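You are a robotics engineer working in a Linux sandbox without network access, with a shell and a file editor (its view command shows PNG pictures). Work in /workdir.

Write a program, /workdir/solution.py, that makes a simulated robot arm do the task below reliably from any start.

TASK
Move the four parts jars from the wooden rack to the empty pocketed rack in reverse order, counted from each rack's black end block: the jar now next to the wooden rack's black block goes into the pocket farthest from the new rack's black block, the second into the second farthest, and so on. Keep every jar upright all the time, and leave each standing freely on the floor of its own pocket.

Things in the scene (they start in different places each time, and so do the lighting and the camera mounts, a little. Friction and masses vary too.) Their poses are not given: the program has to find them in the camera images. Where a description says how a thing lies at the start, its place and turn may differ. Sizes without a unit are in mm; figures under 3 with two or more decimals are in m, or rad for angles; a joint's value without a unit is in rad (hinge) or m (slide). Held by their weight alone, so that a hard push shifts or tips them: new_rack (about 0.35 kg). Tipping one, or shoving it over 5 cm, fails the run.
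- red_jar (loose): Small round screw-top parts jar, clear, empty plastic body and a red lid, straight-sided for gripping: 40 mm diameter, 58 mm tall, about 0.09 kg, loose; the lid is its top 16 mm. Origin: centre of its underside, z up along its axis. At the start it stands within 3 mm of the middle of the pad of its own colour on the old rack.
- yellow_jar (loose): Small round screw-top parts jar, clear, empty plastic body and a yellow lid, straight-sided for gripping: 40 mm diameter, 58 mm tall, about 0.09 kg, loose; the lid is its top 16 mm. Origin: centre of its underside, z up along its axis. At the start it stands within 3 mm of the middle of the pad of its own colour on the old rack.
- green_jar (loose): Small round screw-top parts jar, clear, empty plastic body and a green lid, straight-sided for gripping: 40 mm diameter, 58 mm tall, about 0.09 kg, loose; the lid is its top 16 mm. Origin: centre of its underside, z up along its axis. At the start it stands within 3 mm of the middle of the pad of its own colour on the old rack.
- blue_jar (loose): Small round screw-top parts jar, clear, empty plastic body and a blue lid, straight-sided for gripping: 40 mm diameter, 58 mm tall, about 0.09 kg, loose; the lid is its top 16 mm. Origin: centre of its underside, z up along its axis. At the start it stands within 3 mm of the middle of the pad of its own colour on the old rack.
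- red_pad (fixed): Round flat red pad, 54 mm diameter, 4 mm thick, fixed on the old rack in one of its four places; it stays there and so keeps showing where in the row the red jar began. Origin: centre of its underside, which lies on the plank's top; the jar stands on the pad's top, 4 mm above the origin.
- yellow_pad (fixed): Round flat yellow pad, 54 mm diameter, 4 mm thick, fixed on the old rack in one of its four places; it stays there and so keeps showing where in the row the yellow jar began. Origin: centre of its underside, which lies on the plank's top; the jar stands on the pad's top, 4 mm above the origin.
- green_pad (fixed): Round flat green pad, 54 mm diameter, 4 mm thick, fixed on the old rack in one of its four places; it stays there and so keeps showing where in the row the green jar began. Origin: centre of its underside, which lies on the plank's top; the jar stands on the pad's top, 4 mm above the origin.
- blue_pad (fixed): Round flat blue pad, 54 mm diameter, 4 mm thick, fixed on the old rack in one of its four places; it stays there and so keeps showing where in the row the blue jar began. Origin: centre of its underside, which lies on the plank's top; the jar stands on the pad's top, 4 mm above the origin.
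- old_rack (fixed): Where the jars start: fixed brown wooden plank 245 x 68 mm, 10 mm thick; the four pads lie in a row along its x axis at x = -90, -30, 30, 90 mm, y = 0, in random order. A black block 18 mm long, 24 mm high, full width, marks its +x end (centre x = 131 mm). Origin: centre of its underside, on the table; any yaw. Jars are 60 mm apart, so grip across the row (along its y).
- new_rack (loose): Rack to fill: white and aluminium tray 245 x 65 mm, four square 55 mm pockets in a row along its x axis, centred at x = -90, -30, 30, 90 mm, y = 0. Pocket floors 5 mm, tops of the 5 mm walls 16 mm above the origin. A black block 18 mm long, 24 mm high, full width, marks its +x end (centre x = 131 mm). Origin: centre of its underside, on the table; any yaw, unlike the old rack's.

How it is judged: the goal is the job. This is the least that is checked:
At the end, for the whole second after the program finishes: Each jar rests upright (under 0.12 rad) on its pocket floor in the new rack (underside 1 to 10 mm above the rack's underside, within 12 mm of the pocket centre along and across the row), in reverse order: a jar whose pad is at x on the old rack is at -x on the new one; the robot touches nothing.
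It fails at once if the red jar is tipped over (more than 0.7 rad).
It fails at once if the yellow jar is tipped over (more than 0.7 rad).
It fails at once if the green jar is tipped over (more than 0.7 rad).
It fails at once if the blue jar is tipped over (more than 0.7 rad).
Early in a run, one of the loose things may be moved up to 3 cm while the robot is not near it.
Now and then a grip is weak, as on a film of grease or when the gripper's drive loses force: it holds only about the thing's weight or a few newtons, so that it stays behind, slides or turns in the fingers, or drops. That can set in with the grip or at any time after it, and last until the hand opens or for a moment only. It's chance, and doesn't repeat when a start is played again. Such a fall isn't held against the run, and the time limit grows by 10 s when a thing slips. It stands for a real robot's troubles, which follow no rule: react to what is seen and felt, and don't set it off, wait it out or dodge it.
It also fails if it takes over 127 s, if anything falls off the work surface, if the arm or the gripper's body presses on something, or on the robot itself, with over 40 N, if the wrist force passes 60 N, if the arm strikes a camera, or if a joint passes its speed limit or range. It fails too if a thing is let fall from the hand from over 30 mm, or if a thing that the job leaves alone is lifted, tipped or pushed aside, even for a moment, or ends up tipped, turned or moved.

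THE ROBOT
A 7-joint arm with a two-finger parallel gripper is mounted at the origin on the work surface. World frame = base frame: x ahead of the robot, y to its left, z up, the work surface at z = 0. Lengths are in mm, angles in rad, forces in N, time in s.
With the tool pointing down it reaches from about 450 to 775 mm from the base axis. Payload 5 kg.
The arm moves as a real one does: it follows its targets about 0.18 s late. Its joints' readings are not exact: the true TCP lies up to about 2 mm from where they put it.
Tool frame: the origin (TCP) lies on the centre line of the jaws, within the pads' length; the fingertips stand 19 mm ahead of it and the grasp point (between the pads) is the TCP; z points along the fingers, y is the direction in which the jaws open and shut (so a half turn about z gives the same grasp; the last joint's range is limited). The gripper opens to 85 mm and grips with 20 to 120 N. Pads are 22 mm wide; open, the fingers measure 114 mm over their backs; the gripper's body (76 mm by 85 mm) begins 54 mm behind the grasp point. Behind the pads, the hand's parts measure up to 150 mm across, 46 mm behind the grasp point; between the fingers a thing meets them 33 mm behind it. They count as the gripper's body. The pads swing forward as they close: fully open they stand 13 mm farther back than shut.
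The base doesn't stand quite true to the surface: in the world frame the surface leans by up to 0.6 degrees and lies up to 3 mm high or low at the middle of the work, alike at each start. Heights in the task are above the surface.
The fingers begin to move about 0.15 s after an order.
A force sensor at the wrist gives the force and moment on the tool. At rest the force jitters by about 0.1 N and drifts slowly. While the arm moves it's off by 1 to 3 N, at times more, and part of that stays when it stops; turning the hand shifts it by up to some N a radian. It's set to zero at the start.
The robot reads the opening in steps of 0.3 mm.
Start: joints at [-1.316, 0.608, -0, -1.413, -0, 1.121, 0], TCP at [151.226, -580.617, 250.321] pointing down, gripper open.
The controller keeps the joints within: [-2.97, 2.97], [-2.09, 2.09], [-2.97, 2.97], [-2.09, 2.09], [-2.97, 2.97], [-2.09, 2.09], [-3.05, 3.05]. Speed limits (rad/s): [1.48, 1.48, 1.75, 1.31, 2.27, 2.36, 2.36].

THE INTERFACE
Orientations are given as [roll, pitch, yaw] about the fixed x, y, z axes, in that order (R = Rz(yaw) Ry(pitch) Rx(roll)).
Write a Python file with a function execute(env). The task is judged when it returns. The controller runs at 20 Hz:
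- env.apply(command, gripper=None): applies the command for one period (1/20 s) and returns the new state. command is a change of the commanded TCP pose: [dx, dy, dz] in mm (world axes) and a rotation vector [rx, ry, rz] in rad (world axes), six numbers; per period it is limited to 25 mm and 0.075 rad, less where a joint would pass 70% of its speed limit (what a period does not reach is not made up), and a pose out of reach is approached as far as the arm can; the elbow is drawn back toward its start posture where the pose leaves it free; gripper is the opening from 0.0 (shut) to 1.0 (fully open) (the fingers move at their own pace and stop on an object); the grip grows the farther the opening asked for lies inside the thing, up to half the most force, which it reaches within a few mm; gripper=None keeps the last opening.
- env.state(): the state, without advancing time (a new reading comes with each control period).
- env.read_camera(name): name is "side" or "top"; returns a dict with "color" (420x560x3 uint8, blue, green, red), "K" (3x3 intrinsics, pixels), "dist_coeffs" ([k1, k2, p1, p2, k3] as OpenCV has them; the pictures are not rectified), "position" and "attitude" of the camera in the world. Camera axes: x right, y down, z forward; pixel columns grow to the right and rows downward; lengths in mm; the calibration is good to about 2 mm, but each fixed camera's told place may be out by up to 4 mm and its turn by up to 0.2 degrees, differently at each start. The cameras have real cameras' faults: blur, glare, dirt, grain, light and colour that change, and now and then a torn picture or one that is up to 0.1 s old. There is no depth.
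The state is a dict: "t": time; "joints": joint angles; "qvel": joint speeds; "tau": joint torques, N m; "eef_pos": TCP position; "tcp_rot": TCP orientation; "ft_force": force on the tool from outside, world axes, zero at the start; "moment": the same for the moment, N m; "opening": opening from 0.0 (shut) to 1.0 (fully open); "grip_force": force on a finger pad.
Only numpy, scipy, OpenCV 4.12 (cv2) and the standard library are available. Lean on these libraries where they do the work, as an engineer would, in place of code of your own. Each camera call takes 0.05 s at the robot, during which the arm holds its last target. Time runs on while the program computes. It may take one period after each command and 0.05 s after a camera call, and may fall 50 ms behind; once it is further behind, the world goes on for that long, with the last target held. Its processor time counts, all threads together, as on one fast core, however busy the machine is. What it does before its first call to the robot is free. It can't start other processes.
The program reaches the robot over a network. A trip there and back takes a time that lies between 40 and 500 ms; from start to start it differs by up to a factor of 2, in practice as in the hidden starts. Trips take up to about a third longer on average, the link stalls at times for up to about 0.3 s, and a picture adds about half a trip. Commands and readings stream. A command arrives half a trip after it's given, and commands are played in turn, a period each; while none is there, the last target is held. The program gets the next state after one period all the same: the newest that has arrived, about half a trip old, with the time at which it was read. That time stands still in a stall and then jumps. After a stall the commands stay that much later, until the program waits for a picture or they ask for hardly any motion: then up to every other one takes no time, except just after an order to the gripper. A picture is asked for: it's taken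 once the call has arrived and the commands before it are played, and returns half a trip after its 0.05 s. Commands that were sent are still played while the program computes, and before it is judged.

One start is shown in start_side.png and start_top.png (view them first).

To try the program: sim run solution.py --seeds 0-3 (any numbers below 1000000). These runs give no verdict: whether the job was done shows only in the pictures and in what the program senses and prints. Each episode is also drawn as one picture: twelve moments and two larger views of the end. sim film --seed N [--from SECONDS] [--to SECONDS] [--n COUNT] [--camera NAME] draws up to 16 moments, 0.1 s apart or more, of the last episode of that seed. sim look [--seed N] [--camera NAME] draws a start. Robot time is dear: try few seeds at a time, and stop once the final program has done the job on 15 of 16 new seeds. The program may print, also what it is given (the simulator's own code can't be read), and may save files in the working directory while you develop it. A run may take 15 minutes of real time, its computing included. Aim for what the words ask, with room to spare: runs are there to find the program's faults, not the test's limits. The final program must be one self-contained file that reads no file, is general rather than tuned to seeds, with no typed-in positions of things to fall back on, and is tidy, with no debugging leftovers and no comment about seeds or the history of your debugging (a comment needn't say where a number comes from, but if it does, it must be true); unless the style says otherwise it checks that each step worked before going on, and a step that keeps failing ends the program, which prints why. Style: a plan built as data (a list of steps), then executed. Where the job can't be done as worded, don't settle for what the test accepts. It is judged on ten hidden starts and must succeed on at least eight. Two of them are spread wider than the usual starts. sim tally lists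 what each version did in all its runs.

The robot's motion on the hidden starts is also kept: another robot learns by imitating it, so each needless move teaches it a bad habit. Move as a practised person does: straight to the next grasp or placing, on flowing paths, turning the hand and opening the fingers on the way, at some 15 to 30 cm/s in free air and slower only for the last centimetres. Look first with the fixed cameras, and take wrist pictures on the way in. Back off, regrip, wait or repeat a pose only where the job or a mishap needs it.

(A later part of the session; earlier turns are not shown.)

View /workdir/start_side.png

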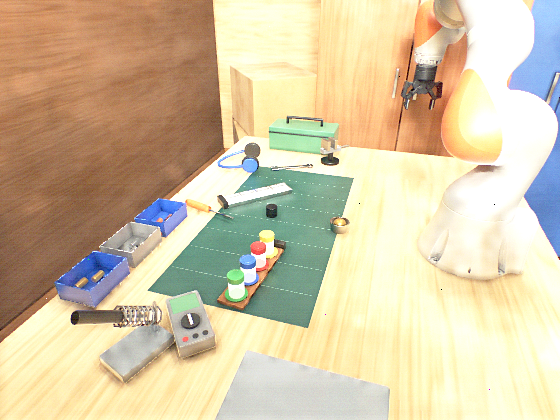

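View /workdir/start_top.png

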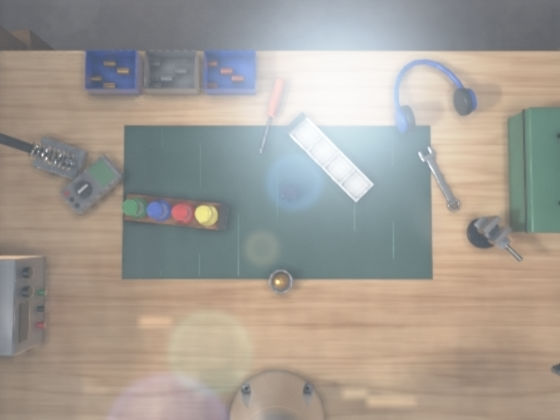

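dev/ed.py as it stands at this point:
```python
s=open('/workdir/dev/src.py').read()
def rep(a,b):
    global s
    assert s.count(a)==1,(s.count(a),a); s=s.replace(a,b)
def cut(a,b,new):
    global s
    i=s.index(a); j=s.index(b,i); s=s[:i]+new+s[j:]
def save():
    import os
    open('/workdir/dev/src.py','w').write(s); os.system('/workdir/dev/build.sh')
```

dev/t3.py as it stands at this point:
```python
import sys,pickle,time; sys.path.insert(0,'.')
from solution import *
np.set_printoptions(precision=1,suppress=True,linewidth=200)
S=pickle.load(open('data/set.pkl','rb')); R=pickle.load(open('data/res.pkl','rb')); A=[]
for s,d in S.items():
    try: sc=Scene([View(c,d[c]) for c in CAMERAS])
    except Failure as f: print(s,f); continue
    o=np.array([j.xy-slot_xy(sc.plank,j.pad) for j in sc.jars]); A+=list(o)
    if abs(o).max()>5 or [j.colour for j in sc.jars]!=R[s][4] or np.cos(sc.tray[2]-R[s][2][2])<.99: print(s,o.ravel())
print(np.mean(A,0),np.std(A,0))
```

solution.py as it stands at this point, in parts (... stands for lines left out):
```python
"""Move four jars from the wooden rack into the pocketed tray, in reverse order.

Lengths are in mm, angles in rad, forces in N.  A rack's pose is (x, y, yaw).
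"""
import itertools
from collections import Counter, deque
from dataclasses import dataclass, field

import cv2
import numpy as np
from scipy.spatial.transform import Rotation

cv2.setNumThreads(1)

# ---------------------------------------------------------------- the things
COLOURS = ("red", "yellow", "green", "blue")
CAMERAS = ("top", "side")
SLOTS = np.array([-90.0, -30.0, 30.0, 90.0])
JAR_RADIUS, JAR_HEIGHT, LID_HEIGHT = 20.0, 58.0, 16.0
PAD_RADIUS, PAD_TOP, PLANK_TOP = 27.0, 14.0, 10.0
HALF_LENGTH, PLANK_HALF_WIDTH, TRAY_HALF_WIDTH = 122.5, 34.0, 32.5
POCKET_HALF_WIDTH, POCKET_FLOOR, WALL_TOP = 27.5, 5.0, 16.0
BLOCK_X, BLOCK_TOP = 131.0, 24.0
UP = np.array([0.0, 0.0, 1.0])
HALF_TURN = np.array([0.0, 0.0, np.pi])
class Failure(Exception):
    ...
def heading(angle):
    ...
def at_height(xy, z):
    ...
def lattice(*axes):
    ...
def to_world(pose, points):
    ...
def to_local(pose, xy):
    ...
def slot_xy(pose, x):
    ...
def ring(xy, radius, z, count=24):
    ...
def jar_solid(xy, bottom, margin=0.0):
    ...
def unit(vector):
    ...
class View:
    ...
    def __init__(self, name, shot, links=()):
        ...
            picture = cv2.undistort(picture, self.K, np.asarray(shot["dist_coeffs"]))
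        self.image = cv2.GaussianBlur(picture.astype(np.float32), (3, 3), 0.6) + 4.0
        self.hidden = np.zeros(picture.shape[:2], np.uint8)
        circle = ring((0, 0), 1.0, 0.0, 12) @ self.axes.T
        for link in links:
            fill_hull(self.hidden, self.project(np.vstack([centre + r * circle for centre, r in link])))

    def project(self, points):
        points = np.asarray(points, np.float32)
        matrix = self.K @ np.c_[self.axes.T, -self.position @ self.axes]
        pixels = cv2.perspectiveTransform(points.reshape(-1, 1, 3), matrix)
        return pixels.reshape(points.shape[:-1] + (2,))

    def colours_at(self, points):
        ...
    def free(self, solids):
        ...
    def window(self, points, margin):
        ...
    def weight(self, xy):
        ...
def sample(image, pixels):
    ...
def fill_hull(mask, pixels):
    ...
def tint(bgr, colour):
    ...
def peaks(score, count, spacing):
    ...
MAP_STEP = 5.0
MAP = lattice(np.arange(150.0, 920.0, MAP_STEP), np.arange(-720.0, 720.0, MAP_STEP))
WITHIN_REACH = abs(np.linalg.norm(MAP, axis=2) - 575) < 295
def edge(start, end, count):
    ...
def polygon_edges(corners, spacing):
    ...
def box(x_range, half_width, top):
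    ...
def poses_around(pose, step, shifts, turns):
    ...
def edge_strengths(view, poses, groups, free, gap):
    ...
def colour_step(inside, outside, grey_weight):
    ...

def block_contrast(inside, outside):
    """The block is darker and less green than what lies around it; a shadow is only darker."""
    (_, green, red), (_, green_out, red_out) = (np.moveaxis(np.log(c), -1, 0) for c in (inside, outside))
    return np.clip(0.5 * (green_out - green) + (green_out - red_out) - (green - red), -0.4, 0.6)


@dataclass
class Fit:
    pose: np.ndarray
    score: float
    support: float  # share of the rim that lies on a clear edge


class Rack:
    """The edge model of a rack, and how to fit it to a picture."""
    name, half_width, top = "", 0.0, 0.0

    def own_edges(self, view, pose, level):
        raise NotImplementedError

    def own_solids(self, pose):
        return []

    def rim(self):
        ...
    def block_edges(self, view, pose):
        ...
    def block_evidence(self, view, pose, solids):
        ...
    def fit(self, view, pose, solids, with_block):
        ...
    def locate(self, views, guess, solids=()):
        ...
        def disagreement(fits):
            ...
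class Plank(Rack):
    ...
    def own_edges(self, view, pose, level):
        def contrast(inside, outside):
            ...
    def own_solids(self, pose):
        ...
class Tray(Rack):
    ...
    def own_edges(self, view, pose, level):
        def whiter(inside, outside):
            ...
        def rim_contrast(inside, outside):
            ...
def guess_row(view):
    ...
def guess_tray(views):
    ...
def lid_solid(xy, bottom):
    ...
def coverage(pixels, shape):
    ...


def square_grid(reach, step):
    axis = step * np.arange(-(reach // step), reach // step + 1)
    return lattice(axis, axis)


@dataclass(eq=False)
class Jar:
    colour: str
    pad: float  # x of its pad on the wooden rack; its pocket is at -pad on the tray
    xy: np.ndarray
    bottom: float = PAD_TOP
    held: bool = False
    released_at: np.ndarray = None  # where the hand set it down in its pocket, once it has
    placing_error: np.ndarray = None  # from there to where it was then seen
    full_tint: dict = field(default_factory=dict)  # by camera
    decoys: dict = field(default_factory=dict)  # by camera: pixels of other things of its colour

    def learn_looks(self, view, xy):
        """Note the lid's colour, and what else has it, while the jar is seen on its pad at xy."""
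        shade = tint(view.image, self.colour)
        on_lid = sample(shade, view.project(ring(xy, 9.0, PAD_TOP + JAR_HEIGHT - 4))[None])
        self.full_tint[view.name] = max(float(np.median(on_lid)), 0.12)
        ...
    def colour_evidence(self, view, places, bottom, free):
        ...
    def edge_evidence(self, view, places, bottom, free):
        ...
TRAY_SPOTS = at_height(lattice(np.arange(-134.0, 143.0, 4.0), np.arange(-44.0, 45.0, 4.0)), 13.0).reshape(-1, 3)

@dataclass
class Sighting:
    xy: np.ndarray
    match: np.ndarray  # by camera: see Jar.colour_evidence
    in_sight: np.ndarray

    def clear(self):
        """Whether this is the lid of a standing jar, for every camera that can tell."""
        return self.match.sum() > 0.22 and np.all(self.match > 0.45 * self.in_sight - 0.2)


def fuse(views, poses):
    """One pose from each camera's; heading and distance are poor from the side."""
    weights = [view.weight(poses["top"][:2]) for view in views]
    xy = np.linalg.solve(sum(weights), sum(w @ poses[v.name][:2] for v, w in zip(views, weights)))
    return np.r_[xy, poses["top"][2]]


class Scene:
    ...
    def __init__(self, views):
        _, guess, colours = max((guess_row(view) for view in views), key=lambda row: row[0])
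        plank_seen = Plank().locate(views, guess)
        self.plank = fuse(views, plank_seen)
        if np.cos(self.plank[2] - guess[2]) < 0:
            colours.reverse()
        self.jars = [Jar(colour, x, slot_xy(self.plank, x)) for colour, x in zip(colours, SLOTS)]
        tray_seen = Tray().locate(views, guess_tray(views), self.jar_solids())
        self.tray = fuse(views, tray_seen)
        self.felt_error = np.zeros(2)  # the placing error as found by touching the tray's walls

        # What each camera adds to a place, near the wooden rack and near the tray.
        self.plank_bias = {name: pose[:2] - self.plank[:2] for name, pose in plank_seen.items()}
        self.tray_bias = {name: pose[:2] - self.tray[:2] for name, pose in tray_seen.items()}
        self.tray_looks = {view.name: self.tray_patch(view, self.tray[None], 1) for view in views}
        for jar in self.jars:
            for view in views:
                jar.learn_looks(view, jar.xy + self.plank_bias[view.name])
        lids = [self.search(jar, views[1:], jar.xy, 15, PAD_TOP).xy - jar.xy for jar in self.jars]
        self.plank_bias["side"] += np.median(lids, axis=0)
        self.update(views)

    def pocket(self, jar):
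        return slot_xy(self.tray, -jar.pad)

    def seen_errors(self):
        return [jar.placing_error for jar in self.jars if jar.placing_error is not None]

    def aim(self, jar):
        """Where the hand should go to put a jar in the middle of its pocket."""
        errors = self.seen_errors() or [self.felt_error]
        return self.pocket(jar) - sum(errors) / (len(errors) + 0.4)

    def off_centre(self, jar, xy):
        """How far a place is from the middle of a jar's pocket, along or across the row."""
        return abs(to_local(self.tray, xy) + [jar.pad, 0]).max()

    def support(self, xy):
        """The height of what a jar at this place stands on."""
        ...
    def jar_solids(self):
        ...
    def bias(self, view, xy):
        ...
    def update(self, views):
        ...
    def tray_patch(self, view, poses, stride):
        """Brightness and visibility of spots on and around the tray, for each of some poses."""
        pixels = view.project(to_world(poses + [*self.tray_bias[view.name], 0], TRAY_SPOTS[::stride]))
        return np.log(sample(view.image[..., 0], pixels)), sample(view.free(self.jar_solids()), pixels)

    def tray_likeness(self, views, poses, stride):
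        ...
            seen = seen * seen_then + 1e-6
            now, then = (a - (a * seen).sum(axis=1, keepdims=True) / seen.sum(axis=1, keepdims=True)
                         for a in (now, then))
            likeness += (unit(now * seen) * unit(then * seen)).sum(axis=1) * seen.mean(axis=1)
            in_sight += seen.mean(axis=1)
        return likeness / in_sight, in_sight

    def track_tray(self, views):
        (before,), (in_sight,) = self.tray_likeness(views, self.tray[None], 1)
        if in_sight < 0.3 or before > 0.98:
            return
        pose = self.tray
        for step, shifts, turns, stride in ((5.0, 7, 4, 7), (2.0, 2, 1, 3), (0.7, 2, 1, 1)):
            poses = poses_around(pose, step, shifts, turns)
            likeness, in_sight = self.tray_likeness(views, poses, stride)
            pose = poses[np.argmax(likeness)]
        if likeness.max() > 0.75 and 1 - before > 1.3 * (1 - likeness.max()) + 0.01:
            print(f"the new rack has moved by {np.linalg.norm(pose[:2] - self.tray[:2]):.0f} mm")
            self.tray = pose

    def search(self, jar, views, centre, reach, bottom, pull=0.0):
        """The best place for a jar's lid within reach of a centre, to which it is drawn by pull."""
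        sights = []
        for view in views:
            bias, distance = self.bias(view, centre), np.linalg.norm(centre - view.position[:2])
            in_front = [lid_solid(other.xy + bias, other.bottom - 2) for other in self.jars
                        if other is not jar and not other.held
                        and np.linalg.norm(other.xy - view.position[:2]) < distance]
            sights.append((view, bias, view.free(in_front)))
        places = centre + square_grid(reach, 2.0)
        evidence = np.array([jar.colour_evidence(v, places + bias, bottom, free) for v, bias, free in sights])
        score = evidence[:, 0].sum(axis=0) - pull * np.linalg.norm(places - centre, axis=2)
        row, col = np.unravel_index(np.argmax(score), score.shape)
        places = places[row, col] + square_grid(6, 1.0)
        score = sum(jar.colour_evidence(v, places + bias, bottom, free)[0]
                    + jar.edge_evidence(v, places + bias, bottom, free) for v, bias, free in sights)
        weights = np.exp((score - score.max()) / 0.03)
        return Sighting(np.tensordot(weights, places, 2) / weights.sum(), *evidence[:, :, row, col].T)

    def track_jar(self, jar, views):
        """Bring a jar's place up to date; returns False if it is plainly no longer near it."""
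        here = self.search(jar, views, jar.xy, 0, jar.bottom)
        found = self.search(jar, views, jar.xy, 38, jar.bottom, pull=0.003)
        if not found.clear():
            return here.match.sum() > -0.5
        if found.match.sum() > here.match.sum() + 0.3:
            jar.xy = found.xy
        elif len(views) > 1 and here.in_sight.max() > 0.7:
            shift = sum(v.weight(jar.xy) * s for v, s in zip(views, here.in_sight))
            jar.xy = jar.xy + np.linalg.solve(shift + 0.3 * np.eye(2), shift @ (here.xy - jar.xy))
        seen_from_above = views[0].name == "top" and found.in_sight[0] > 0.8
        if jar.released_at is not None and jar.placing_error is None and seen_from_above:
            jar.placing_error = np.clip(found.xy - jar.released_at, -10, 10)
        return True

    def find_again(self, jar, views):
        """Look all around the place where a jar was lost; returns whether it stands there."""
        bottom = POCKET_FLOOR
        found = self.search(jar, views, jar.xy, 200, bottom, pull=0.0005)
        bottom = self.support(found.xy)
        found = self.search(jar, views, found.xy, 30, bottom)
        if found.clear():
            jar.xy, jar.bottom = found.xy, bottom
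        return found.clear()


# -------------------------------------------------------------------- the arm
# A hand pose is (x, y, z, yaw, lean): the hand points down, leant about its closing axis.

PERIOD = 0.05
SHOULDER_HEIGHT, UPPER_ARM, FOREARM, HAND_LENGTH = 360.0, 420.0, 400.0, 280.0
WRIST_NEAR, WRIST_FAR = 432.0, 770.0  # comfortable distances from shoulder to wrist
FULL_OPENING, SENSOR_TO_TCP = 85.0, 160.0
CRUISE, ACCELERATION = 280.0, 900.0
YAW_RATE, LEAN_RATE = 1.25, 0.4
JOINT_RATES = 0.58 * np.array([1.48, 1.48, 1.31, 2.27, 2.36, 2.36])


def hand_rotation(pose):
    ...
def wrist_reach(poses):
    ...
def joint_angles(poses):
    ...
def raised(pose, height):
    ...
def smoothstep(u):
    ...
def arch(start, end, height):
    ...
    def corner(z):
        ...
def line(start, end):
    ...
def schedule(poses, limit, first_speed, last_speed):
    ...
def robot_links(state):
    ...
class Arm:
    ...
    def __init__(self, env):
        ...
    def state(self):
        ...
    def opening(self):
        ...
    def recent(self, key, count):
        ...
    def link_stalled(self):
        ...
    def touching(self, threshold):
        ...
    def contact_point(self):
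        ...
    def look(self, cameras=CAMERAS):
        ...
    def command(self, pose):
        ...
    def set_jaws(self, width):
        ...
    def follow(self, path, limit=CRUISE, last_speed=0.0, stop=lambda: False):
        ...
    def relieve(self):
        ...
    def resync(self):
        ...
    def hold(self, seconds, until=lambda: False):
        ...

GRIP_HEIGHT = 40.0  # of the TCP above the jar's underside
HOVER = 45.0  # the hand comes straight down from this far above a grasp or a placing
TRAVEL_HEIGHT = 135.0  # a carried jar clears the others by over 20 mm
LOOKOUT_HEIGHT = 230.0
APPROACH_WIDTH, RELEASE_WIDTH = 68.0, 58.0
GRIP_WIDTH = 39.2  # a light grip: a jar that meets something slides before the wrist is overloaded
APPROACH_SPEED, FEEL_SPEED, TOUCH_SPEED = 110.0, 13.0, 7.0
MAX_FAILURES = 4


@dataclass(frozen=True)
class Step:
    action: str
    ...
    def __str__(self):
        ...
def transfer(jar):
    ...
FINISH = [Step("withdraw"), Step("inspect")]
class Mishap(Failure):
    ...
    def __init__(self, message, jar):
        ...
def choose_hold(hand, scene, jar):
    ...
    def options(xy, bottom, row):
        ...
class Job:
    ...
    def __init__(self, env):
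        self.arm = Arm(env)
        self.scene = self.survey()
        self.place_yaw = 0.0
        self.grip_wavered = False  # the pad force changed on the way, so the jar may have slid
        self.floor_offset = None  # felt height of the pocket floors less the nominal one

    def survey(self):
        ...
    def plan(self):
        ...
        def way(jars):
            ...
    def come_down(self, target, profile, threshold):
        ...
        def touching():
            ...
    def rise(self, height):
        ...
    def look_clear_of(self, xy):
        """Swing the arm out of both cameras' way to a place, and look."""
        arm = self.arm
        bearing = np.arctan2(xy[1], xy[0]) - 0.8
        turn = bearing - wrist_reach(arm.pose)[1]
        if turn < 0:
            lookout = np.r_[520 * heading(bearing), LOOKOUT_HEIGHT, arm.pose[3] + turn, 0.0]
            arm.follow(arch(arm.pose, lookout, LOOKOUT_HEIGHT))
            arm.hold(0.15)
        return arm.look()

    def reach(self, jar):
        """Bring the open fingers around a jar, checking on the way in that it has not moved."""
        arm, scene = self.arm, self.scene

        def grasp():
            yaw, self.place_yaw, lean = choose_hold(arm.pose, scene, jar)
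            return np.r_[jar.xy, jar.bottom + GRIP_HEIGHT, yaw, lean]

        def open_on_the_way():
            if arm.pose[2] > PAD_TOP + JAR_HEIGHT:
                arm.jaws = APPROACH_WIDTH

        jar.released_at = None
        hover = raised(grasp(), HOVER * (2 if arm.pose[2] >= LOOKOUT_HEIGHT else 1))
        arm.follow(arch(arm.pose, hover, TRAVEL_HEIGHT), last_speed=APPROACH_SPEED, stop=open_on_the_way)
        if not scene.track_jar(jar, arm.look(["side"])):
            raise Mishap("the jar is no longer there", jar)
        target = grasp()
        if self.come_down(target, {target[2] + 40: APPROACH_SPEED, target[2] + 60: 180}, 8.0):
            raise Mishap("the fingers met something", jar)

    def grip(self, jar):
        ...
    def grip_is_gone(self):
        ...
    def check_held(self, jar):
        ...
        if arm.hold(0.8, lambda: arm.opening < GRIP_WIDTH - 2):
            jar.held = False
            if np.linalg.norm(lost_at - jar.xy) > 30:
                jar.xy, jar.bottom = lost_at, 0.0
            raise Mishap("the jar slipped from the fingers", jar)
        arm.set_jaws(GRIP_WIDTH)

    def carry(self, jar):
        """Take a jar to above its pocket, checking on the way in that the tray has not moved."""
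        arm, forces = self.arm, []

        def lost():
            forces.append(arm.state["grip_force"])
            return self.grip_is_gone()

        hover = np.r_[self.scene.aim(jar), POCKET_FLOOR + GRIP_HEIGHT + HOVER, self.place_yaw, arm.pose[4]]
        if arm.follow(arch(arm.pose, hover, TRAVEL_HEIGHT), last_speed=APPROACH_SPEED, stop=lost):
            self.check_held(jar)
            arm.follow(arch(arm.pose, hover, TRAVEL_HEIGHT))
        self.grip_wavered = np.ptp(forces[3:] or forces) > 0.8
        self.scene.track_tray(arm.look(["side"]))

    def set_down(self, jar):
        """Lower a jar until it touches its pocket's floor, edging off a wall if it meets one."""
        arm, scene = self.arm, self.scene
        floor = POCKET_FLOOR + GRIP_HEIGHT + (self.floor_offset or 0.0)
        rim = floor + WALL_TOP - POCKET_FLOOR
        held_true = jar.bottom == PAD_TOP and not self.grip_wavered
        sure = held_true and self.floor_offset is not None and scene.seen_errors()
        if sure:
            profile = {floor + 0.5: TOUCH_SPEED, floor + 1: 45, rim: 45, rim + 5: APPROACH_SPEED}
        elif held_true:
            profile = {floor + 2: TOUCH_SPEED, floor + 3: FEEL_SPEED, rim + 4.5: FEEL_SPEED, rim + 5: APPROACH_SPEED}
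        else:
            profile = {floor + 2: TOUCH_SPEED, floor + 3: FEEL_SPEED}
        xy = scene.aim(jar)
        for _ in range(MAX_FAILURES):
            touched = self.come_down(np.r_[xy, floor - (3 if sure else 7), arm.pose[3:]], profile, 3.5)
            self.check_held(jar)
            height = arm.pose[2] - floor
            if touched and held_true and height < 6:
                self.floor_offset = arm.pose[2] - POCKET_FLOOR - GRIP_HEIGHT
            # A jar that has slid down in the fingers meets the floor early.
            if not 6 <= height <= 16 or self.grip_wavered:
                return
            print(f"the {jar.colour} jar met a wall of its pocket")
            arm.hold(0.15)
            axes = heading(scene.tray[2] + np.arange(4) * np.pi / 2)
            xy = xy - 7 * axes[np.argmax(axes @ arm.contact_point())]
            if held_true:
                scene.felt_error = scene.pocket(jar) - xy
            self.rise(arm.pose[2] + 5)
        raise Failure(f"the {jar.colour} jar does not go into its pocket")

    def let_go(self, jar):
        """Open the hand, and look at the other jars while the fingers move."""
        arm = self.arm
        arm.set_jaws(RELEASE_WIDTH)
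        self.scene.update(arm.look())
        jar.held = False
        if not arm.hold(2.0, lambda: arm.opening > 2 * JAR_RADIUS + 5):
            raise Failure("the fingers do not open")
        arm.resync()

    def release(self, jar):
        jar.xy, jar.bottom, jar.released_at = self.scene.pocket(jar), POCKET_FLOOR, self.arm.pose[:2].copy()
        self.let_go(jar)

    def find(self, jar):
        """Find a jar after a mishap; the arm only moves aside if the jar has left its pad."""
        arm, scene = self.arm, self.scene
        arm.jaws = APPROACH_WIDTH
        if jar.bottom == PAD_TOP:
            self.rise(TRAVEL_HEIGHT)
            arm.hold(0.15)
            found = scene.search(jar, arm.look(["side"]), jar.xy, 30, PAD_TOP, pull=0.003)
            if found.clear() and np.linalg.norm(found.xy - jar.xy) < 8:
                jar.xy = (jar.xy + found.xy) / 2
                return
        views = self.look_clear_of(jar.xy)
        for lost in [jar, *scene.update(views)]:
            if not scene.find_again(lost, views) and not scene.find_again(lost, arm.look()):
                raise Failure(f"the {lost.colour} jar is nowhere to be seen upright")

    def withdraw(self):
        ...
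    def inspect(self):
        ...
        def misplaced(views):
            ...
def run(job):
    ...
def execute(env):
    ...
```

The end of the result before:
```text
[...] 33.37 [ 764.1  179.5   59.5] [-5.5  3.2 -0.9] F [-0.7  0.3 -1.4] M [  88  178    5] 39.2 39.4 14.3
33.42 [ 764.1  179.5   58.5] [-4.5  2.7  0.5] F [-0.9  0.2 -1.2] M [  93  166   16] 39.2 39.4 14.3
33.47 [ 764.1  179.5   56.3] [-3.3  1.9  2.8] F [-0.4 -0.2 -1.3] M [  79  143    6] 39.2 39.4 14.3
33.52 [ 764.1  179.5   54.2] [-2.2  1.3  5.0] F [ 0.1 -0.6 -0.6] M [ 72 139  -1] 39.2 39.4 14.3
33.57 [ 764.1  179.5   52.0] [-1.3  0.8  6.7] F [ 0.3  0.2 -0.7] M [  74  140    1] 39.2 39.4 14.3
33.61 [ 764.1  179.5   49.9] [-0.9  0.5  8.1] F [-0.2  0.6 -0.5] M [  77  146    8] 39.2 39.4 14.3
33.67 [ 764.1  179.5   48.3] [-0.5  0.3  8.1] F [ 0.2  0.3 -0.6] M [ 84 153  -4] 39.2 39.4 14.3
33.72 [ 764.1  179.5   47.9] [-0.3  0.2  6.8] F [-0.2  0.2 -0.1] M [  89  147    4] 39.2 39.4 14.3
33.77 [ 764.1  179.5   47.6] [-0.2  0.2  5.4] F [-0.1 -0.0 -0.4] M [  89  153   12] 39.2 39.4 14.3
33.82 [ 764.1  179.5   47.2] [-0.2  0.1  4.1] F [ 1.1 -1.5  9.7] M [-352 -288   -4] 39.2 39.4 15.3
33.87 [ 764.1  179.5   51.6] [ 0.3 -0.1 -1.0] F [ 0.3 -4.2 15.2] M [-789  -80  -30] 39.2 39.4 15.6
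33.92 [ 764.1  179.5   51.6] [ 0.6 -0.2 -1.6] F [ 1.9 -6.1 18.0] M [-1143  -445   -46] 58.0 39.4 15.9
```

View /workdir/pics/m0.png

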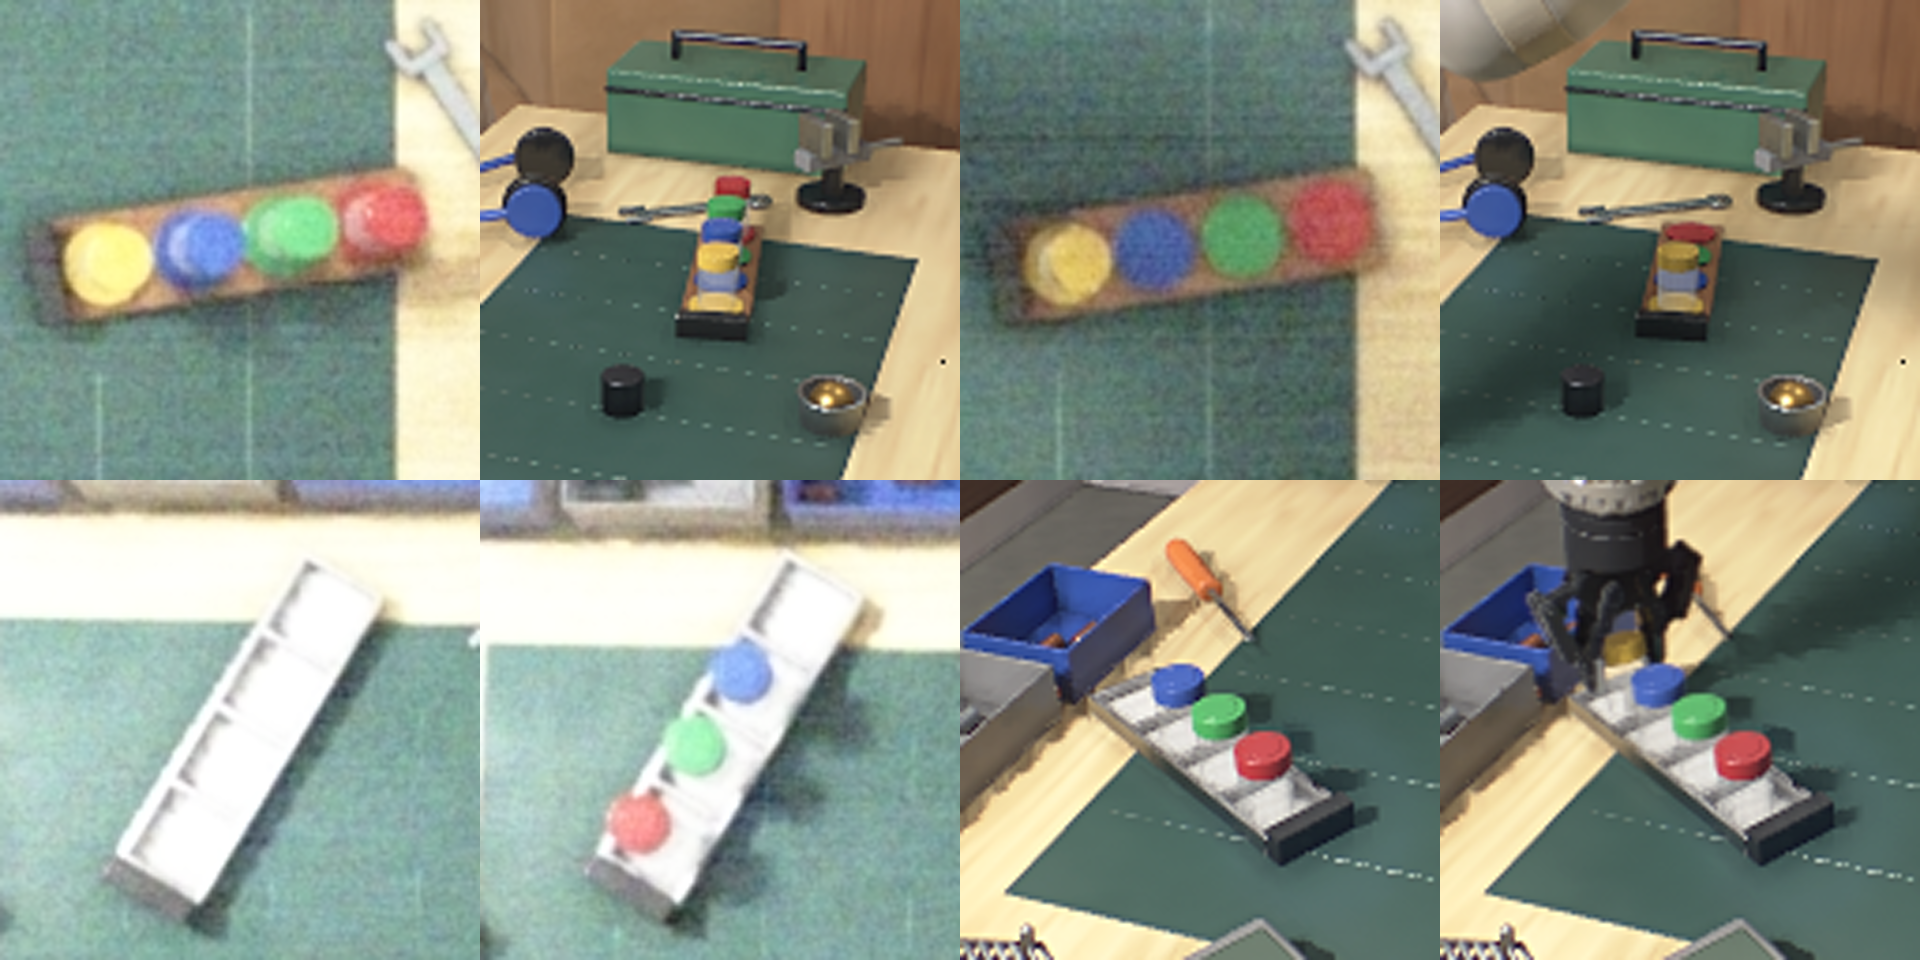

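```bash
cd /workdir; mkdir -p keep; cp data/r_* keep/; cat > dev/t6.py <<'E'
import sys,pickle,re,glob; sys.path.insert(0,'.')
from solution import *
np.set_printoptions(precision=2,suppress=True,linewidth=200)
rows=[]
def edges(v,xy,bias,others,mode):
    G=square_grid(5,0.5); solid=lid_solid(xy+bias,14) if v.name=='side' else ring(xy+bias,20,71)
    solid=solid[cv2.convexHull(v.project(solid),returnPoints=False).ravel()]
    out=unit(v.project(solid)-v.project(solid.mean(0))); px=v.project(solid+at_height(G,0).reshape(-1,1,3))
    a,b=(np.log(sample(v.image,px+s*out*.8)) for s in(-1,1)); st=colour_step(a,b,0.6)
    ok=np.ones(len(solid),bool)
    if v.name=='top' and mode:
        c=v.project(at_height(xy+bias,14)); r=np.linalg.norm(v.project(at_height(xy+bias+[27,0],14))-c); ok=abs(np.linalg.norm(v.project(solid)-c,axis=1)-r)>1.3
    return (np.sqrt(st[:,ok]).sum(1)/len(solid)).reshape(G.shape[:2]),G
for f in glob.glob('keep/r_*.txt'):
    if '89364' in f or '54827' in f: continue
    E=[np.array(m.split(),float) for m in re.findall(r'placing error \[(.*?)\]',open(f).read())]
    L,P=pickle.load(open(f[:-3]+'pkl','rb')); V=[View(p['name'],p) for p in P[:2]]; sc=Scene(V); u=heading(sc.plank[2]); R=[]
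    if len(E)<3: continue
    for c,e in enumerate(E[:3]):
        g=L[P[3+6*c]['i']]; r=L[P[6+6*c]['i']]; jar=min(sc.jars,key=lambda j:np.linalg.norm(j.xy-g['cmd'][:2])); pad=slot_xy(sc.plank,jar.pad)
        true=(g['cmd'][:2]-pad)@u+e@heading(r['tcp_rot'][2])*(heading(g['tcp_rot'][2])@u)
        est=[0,(g['cmd'][:2]-pad)@u,(jar.xy-pad)@u]
        S=[edges(V[0],pad,sc.plank_bias['top'],0,0)[0],edges(V[0],pad,sc.plank_bias['top'],0,1)[0]]; s,G=edges(V[1],pad,sc.plank_bias['side'],0,0)
        for X in (S[0],S[1],s,S[0]+s,S[1]+s):
            w=np.exp((X-X.max())/.02)*(np.linalg.norm(G,axis=2)<=3.5); est.append(np.tensordot(w,G,2)@u/w.sum())
        R.append(np.r_[true-np.array(est),e@heading(r['tcp_rot'][2]+np.pi/2)])
    R=np.array(R); rows+=list(R-R.mean(0))
print(len(rows),'none, as-run, first update, top0, top1, side, both0, both1 | across'); print(np.std(rows,0)*1.22, abs(np.array(rows)).max(0))
E
python3 dev/t6.py; for f in keep/r_*.txt; do grep -E "^(tray|grip|carry)" $f | sed -n 2,3p | tr '\n' ' '; echo; done
```

```text
36 none, as-run, first update, top0, top1, side, both0, both1 | across
[2.25 1.96 1.88 2.   1.97 2.29 2.13 2.1  0.73] [7.39 5.9  5.72 6.44 6.12 7.52 6.93 6.75 2.12]
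grip (red jar) 5.250 tray 0.777 0.985 2.000 [  3. -17.   0.] 
grip (blue jar) 3.792 tray 0.458 0.978 2.000 [-13.    8.7   0. ] 
grip (green jar) 3.650 tray 0.063 0.987 2.000 [ 3.  29.3  0. ] 
grip (red jar) 4.642 tray 0.475 0.976 1.302 [18.  -8.7  0. ] 
grip (yellow jar) 4.283 tray 0.492 0.974 2.000 [ 23. -10.   0.] 
grip (blue jar) 4.392 tray 0.357 0.981 2.000 [12.3 23.   0. ] 
grip (green jar) 4.950 tray 0.584 0.976 2.000 [-8.7 28.   0. ] 
grip (red jar) 3.650 tray 0.392 0.945 2.000 [17.    8.   -0.01] 
grip (red jar) 3.825 tray same 1.000 2.000 
grip (green jar) 4.342 tray 0.371 0.982 1.557 [25.    8.    0.01] 
grip (red jar) 3.983 tray 0.376 0.974 2.000 [21.3 -8.   0. ] 
grip (green jar) 3.758 tray 0.461 0.968 2.000 [-14.3  -7.    0. ] 
grip (green jar) 5.267 tray 0.450 0.959 1.463 [22.7  -2.    0.01] 
grip (yellow jar) 4.867 tray 0.688 0.974 1.452 [14.3 10.   0. ]
```

```bash
cd /workdir; sed -i "s/if '89364' in f or/if '43007' in f or '89364' in f or/" dev/t6.py; python3 dev/t6.py; grep -v ^jar keep/r_65357.txt | head -9; grep -h placing keep/r_30465.txt keep/r_71487.txt
python3 - <<'E'
import pickle
L,P=pickle.load(open('/workdir/keep/r_43007.pkl','rb'))
for c in range(4): print(L[P[3+6*c]['i']]['tcp_rot'].round(2),L[P[6+6*c]['i']]['tcp_rot'].round(2))
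E
```

```text
33 none, as-run, first update, top0, top1, side, both0, both1 | across
[1.27 1.08 1.06 1.22 1.29 1.35 1.3  1.31 0.75] [2.29 2.06 2.05 2.6  2.61 3.45 3.   3.02 2.12]
tray same 1.000 2.000
reach (red jar) 0.000
grip (red jar) 3.825
tray same 1.000 2.000
carry (red jar) 4.333
tray 0.040 0.966 1.000 [-26.3  12.    0. ]
set down (red jar) 7.083
touch 2.849 [701.15 216.02  47.85   0.29   0.  ]
release (red jar) 9.525
placing error [0.53 1.66] in pocket [1.24 1.22]
placing error [-0.32  1.29] in pocket [-0.57  0.42]
placing error [-0.39  1.03] in pocket [-0.51  0.05]
placing error [0.4  0.99] in pocket [1.06 0.11]
placing error [0.36 0.68] in pocket [ 0.02 -0.07]
placing error [0.51 1.9 ] in pocket [1.16 0.36]
[-3.14 -0.15 -1.04] [ 3.14 -0.15  0.58]
[-3.14 -0.05  2.1 ] [-3.14 -0.05  0.58]
[-3.14 -0.    2.1 ] [-3.14 -0.    0.58]
[-3.14 -0.    2.1 ] [ 3.14 -0.    0.58]
```

```bash
cd /workdir; cat > dev/t7.py <<'E'
import sys,pickle,re,glob,io,contextlib; sys.path.insert(0,'.')
from solution import *
np.set_printoptions(precision=2,suppress=True,linewidth=200)
def feat(v,mode):
    if mode==0: return np.log(v.image[...,0])
    g=np.log(v.image.mean(2))
    if mode==1: return g
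    w=1-v.hidden.astype(np.float32)+1e-3; sg={2:4,3:4,4:8,5:8}[mode]; B=lambda a,s:cv2.GaussianBlur(a*w,(0,0),s)/cv2.GaussianBlur(w,(0,0),s)
    h=g-B(g,sg)
    return h if mode in(2,4) else h/np.sqrt(B(h*h,sg*1.5)+.03**2)
for mode in range(6):
    def patch(self,view,poses,stride):
        if not hasattr(view,'f'): view.f=feat(view,mode)
        px=view.project(to_world(poses+[*self.tray_bias[view.name],0],TRAY_SPOTS[::stride])); return sample(view.f,px),sample(view.free(self.jar_solids()),px)
    Scene.tray_patch=patch; R=[]
    for f in sorted(glob.glob('keep/r_*.pkl')):
        if '89364' in f: continue
        L,P=pickle.load(open(f,'rb')); mk=lambda p:View(p['name'],p,robot_links(p['state'])+(robot_links(L[p['i']-1]) if p['i'] else []))
        with contextlib.redirect_stdout(io.StringIO()):
            sc=Scene([mk(p) for p in P[:2]]); sc.track_tray([mk(p) for p in (P[5:6] if '65357' in f else P[3:5])])
        for c in range(4):
            jar=min(sc.jars,key=lambda j:np.linalg.norm(j.xy-P[3+6*c]['state']['eef_pos'][:2])); jar.held=True; V=[mk(P[5+6*c])]
            b=sc.tray_likeness(V,sc.tray[None],1)[0][0]; pose=sc.tray
            off=sc.tray_likeness(V,sc.tray+ring((0,0),15,0,12),1)[0].max()
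            for step,shifts,turns,stride in ((5.0,7,0,7),(2.0,2,0,3),(0.7,2,0,1)):
                ps=poses_around(pose,step,shifts,turns); l,_=sc.tray_likeness(V,ps,stride); pose=ps[l.argmax()]
            R.append([b,np.linalg.norm(pose[:2]-sc.tray[:2]),(1-b)/(1-l.max()),(1-off)/(1-l.max()),off]); jar.held=False; jar.xy=sc.pocket(jar); jar.bottom=5
    R=np.array(R); print(mode,'like',np.sort(R[:,0])[[0,1,2,3,25]],'err',np.sort(R[:,1])[[25,-3,-2,-1]],'false',np.sort(R[:,2])[-3:],'true(first)',np.sort(R[::4,3])[[0,1,6]],'true(2nd)',np.sort(R[1::4,3])[[0,1,6]],R[::4,4].max())
E
OMP_NUM_THREADS=1 python3 dev/t7.py
```

```text
0 like [0.27 0.79 0.82 0.86 0.96] err [ 0.7   3.94 10.01 29.63] false [1.15 1.34 1.4 ] true(first) [2.3  3.28 5.45] true(2nd) [1.46 1.79 4.86] 0.9401311278343201
1 like [0.5  0.79 0.81 0.86 0.96] err [ 0.7   4.47  5.83 14.65] false [1.1  1.2  1.29] true(first) [2.96 3.66 4.62] true(2nd) [1.35 2.4  4.19] 0.9145044684410095
2 like [0.7  0.72 0.77 0.8  0.92] err [0.7  1.75 2.12 2.39] false [1.11 1.13 1.16] true(first) [3.48 3.55 4.87] true(2nd) [1.37 3.08 4.55] 0.7876095771789551
3 like [0.68 0.73 0.75 0.82 0.92] err [0.7  1.75 2.12 2.86] false [1.13 1.13 1.23] true(first) [2.96 3.14 4.32] true(2nd) [1.52 2.75 3.94] 0.7443065047264099
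4 like [0.74 0.77 0.79 0.81 0.95] err [0.7  2.91 3.04 4.36] false [1.14 1.19 1.27] true(first) [3.57 4.03 4.93] true(2nd) [1.36 2.94 4.59] 0.8410632610321045
5 like [0.74 0.75 0.79 0.8  0.94] err [0.7  2.91 3.27 4.41] false [1.15 1.19 1.43] true(first) [3.57 3.73 5.13] true(2nd) [1.41 2.72 4.47] 0.826430082321167
```

```bash
cd /workdir/dev; python3 - <<'E'
from ed import *
rep("from dataclasses import dataclass, field\n","from dataclasses import dataclass, field\nfrom functools import cached_property\n")
rep("    def project(self, points):",'''    @cached_property
    def detail(self):
        """Brightness relative to its surroundings, which glare and shade leave much the same."""
        grey, clear = np.log(cv2.cvtColor(self.image, cv2.COLOR_BGR2GRAY)), 1.001 - self.hidden.astype(np.float32)
        total, weight = (cv2.GaussianBlur(a, (0, 0), 4) for a in (grey * clear, clear))
        return grey - total / weight

    def project(self, points):''')
rep("return np.log(sample(view.image[..., 0], pixels)), sample","return sample(view.detail, pixels), sample")
cut("    def track_tray(","    def search(",'''    def track_tray(self, views):
        """Bring the tray's pose up to date; returns whether the tray was recognised."""
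        (before,), (in_sight,) = self.tray_likeness(views, self.tray[None], 1)
        if in_sight < 0.25 or before > 0.95:
            trace("tray same", before, in_sight)
            return in_sight >= 0.25
        pose, may_turn = self.tray, in_sight > 0.7
        for step, shifts, turns, stride in ((4.0, 9, 3, 7), (2.0, 2, 1, 3), (0.7, 2, 1, 1)):
            poses = poses_around(pose, step, shifts, turns * may_turn)
            likeness, _ = self.tray_likeness(views, poses, stride)
            pose = poses[np.argmax(likeness - 0.5 * abs(poses[:, 2] - self.tray[2]))]
        trace("tray", before, likeness.max(), in_sight, pose - self.tray)
        if likeness.max() < 0.55:
            return False
        if 1 - before > 1.8 * (1 - likeness.max()):
            print(f"the new rack has moved by {np.linalg.norm(pose[:2] - self.tray[:2]):.0f} mm")
            self.tray = pose
        return True

''')
cut("    def track_jar(","    def find_again(",'''    def track_jar(self, jar, views):
        """Bring a jar's place up to date; returns False if it is plainly no longer near it.

        Small shifts are only taken from the top camera, and only away from the jar's pad.
        """
        here = self.search(jar, views, jar.xy, 2, jar.bottom)
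        found = self.search(jar, views, jar.xy, 38, jar.bottom, pull=0.003)
        trace("jar", jar.colour, here.match, here.in_sight, here.xy - jar.xy, "|", found.match, found.in_sight, found.xy - jar.xy)
        if not found.clear():
            return here.match.sum() > -0.5
        if len(views) > 1 and found.in_sight[0] > 0.8:
            jar.xy = found.xy
            if jar.placing and not jar.placing.seen and np.linalg.norm(jar.xy - jar.placing.xy) < 15:
                jar.placing.error, jar.placing.seen = jar.xy - jar.placing.xy, True
                trace("placing error", jar.placing.error, "in pocket", to_local(self.tray, found.xy) + [jar.pad, 0])
        elif found.match.sum() > here.match.sum() + 0.35:
            print(f"the {jar.colour} jar has moved by {np.linalg.norm(found.xy - jar.xy):.0f} mm")
            jar.xy = found.xy
        return True

''')
cut("    def find_again(","# -------------------------------------------------------------------- the arm",'''    def find_again(self, jar, views):
        """Look all around the place where a jar was lost; returns whether it stands there."""
        found = self.search(jar, views, jar.xy, 200, max(jar.bottom, POCKET_FLOOR), pull=0.0005)
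        bottom = self.support(found.xy)
        found = self.search(jar, views, found.xy, 30, bottom)
        trace("again", jar.colour, found, bottom)
        if found.clear():
            jar.xy, jar.bottom = found.xy, bottom
        return found.clear()


''')
cut("    def clear(self):","def fuse(",'''    def clear(self):
        """Whether this is a standing jar's lid: a whole disc from above, or fair in every view."""
        if len(self.match) > 1 and self.match[0] > 0.45:
            return True
        return self.match.sum() > 0.22 and np.all(self.match > 0.45 * self.in_sight - 0.25)


''')
cut("    released_at: np","    full_tint: dict","    placing: Placing = None  # once it is in its pocket\n")
rep("@dataclass(eq=False)\nclass Jar:",'''@dataclass
class Placing:
    """How the hand put a jar into its pocket, and how far from the hand's place it ended up."""
    pick_yaw: float
    place_yaw: float
    xy: np.ndarray = None
    error: np.ndarray = None
    seen: bool = False  # the error was seen from above, not just felt at a wall


@dataclass(eq=False)
class Jar:''')
cut("        self.felt_error =","\n        # What each","")
cut("    def seen_errors","    def off_centre",'''    def aim(self, jar, placing):
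        """Where the hand should go to put a jar in the middle of its pocket.

        The cameras' offset from the robot counts twice: at the tray, and at the grasp, where
        it leaves the jar off-centre along the pads.  It is estimated from the jars placed so far.
        """
        def effect(p):
            in_hand = -np.outer(heading(p.place_yaw), heading(p.pick_yaw))
            return np.hstack([3.0 * (np.eye(2) + in_hand), 1.5 * np.eye(2), 1.5 * in_hand])

        known = [j.placing for j in self.jars if j.placing and j.placing.error is not None]
        if not known:
            return self.pocket(jar)
        effects, errors = np.vstack([effect(p) for p in known]), np.hstack([p.error for p in known])
        offsets = np.linalg.solve(effects.T @ effects + 1.3 ** 2 * np.eye(6), effects.T @ errors)
        return self.pocket(jar) - effect(placing) @ offsets

''')
rep('''        self.plank_bias["side"] += np.median(lids, axis=0)''','''        self.plank_bias["side"] += np.median(lids, axis=0)''')
rep("85.0, 160.0","85.0, 210.0")
rep("110.0, 13.0, 7.0","110.0, 15.0, 7.0")
rep("        self.place_yaw = 0.0\n","        self.placing = None  # of the jar being moved\n")
rep('''            yaw, self.place_yaw, lean = choose_hold(arm.pose, scene, jar)
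''','''            yaw, place_yaw, lean = choose_hold(arm.pose, scene, jar)
            self.placing = Placing(yaw, place_yaw)
''')
rep("        jar.released_at = None\n","        jar.placing = None\n")
rep('''        if not scene.track_jar(jar, arm.look(["side"])):
            raise Mishap("the jar is no longer there", jar)
''','''        scene.track_jar(jar, arm.look(["side"]))
''')
rep("np.r_[520 * heading(bearing), LOOKOUT_HEIGHT, arm.pose[3] + turn, 0.0]","np.r_[560 * heading(bearing), LOOKOUT_HEIGHT, arm.pose[3] + turn, arm.pose[4]]")
rep("        if turn < 0:\n","        if turn < -0.1:\n")
cut("    def carry(","    def let_go(",'''    def carry(self, jar):
        """Take a jar to above its pocket, checking on the way in that the tray has not moved."""
        arm, scene, forces = self.arm, self.scene, []

        def lost():
            forces.append(arm.state["grip_force"])
            return self.grip_is_gone()

        def way():
            hover = np.r_[scene.aim(jar, self.placing), POCKET_FLOOR + GRIP_HEIGHT + HOVER,
                          self.placing.place_yaw, arm.pose[4]]
            return arch(arm.pose, hover, TRAVEL_HEIGHT)

        if arm.follow(way(), last_speed=APPROACH_SPEED, stop=lost):
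            self.check_held(jar)
            arm.follow(way())
        trace("forces", min(forces), max(forces))
        self.grip_wavered = np.ptp(forces[3:] or forces) > 0.8 or min(forces) < 5
        if not scene.track_tray(arm.look(["side"])) and not any(other.placing for other in scene.jars):
            if not scene.track_tray(self.look_clear_of(scene.tray[:2])):
                raise Failure("the new rack cannot be recognised any more")
            arm.follow(way(), last_speed=APPROACH_SPEED)

    def set_down(self, jar):
        """Lower a jar until it touches its pocket's floor, edging off a wall if it meets one."""
        arm, scene = self.arm, self.scene
        floor = POCKET_FLOOR + GRIP_HEIGHT + (self.floor_offset or 0.0)
        held_true = jar.bottom == PAD_TOP and not self.grip_wavered
        doubt = 0.0 if held_true and self.floor_offset is not None else 2.5
        feel_from = floor + (HOVER if self.grip_wavered else WALL_TOP - POCKET_FLOOR + 3.5 + doubt)
        xy = scene.aim(jar, self.placing)
        for _ in range(MAX_FAILURES):
            speeds = {floor + doubt - 0.5: TOUCH_SPEED, floor + doubt: FEEL_SPEED,
                      feel_from: FEEL_SPEED, feel_from + 0.5: APPROACH_SPEED}
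            touched = self.come_down(np.r_[xy, floor - 3.5 - 2 * doubt, arm.pose[3:]], speeds, 3.5)
            self.check_held(jar)
            height = arm.pose[2] - floor
            trace("touch", touched, height, arm.pose, self.grip_wavered)
            if height < 4 + doubt:
                if touched and held_true:
                    self.floor_offset = arm.pose[2] - POCKET_FLOOR - GRIP_HEIGHT
                return
            if self.grip_wavered:  # a jar that has slid down in the fingers meets the floor early
                print(f"the {jar.colour} jar slid {height:.0f} mm in the fingers")
                return
            print(f"the {jar.colour} jar met a wall of its pocket")
            arm.hold(0.15)
            axes = heading(scene.tray[2] + np.arange(4) * np.pi / 2)
            trace("contact", axes @ arm.contact_point())
            xy = xy - 8 * axes[np.argmax(axes @ arm.contact_point())]
            if held_true:
                self.placing.error = scene.pocket(jar) - xy
            self.rise(arm.pose[2] + 5)
            feel_from = arm.pose[2]
        raise Failure(f"the {jar.colour} jar does not go into its pocket")

''')
rep('''        jar.xy, jar.bottom, jar.released_at = self.scene.pocket(jar), POCKET_FLOOR, self.arm.pose[:2].copy()
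''','''        self.placing.xy = self.arm.pose[:2].copy()
        jar.xy, jar.bottom, jar.placing = self.scene.pocket(jar), POCKET_FLOOR, self.placing
''')
rep('''            if found.clear() and np.linalg.norm(found.xy - jar.xy) < 8:
                jar.xy = (jar.xy + found.xy) / 2
''','''            if found.clear() and np.linalg.norm(found.xy - jar.xy) < 9:
''')
save()
E
cd ..; OMP_NUM_THREADS=1 python3 dev/t3.py; sim run dev/traced.py --seeds 9,29,77;  grep -hE "touch|placing|contact|RESYNC" data/r_62173.txt data/r_54827.txt data/r_43007.txt
```

```text
[0. 0.] [0. 0.]
seed 9: ran (36.43 s, 0.78 s of it while the program computed)
  peaks (forces smoothed over 0.04 s; joint_speed as a share of its limit): {'wrist_N': 29.3, 'joint_speed': 0.58}
  printed:
    the new rack has moved by 20 mm
    off the pockets' middles: red 6 mm, green 2 mm, blue 1 mm, yellow 0 mm
    done: all four jars stand in their pockets
    REC 62173
seed 29: ran (40.2 s, 0.93 s of it while the program computed)
  peaks (forces smoothed over 0.04 s; joint_speed as a share of its limit): {'wrist_N': 29.47, 'joint_speed': 0.49}
  printed:
    the new rack has moved by 29 mm
    off the pockets' middles: blue 2 mm, red 1 mm, yellow 1 mm, green 2 mm
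    done: all four jars stand in their pockets
    REC 54827
seed 77: ran (35.37 s, 0.78 s of it while the program computed)
  peaks (forces smoothed over 0.04 s; joint_speed as a share of its limit): {'wrist_N': 25.43, 'joint_speed': 0.56}
  printed:
    the new rack has moved by 26 mm
    the blue jar met a wall of its pocket
    off the pockets' middles: red 0 mm, yellow 3 mm, green 1 mm, blue 2 mm
    done: all four jars stand in their pockets
    REC 43007
seed 9 drawn, picture: /workdir/pics/film_24_9.png
seed 29 drawn, picture: /workdir/pics/film_24_29.png
seed 77 drawn, picture: /workdir/pics/film_24_77.png
3 run
touch True 3.032 [614.51 272.36  48.03  -0.52   0.  ] False
placing error [4.7  4.16] in pocket [-2.02 -5.94]
touch True -0.053 [662.17 239.34  47.98  -0.52   0.  ] False
placing error [6.51 2.88] in pocket [-1.98 -0.67]
touch True -0.292 [713.31 209.74  47.69  -0.52   0.  ] False
placing error [5.83 4.58] in pocket [ 0.36 -1.46]
touch True -0.074 [765.28 179.57  47.61  -0.52  -0.15] False
touch True -0.614 [ 397.88 -145.18   44.39   -0.75    0.  ] False
placing error [ 1.8  -1.44] in pocket [2.3  0.17]
touch True -0.358 [ 440.18 -185.12   44.03   -0.75    0.  ] False
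placing error [ 0.97 -0.51] in pocket [-0.77 -0.08]
touch True -0.069 [ 484.36 -226.22   43.96   -0.75    0.  ] False
placing error [ 2.75 -1.2 ] in pocket [1.34 0.7 ]
touch True -0.315 [ 527.77 -267.02   43.64   -0.75    0.  ] False
placing error [1.   0.94] in pocket [-1.82  0.82]
touch True 13.223 [760.74 331.93  58.22   0.58  -0.15] False
contact [-21.49   2.5   21.49  -2.5 ]
touch True 2.432 [754.05 327.55  47.43   0.58  -0.15] False
placing error [6.92 7.37] in pocket [-1.83 -2.39]
touch True -0.401 [711.05 296.38  47.03   0.58  -0.05] False
placing error [-1.38  2.12] in pocket [1.04 0.05]
touch True -0.330 [661.6  264.03  46.7    0.58   0.  ] False
placing error [1.79 3.12] in pocket [-3.07  0.99]
touch True -0.361 [609.95 230.73  46.34   0.58   0.  ] False
```

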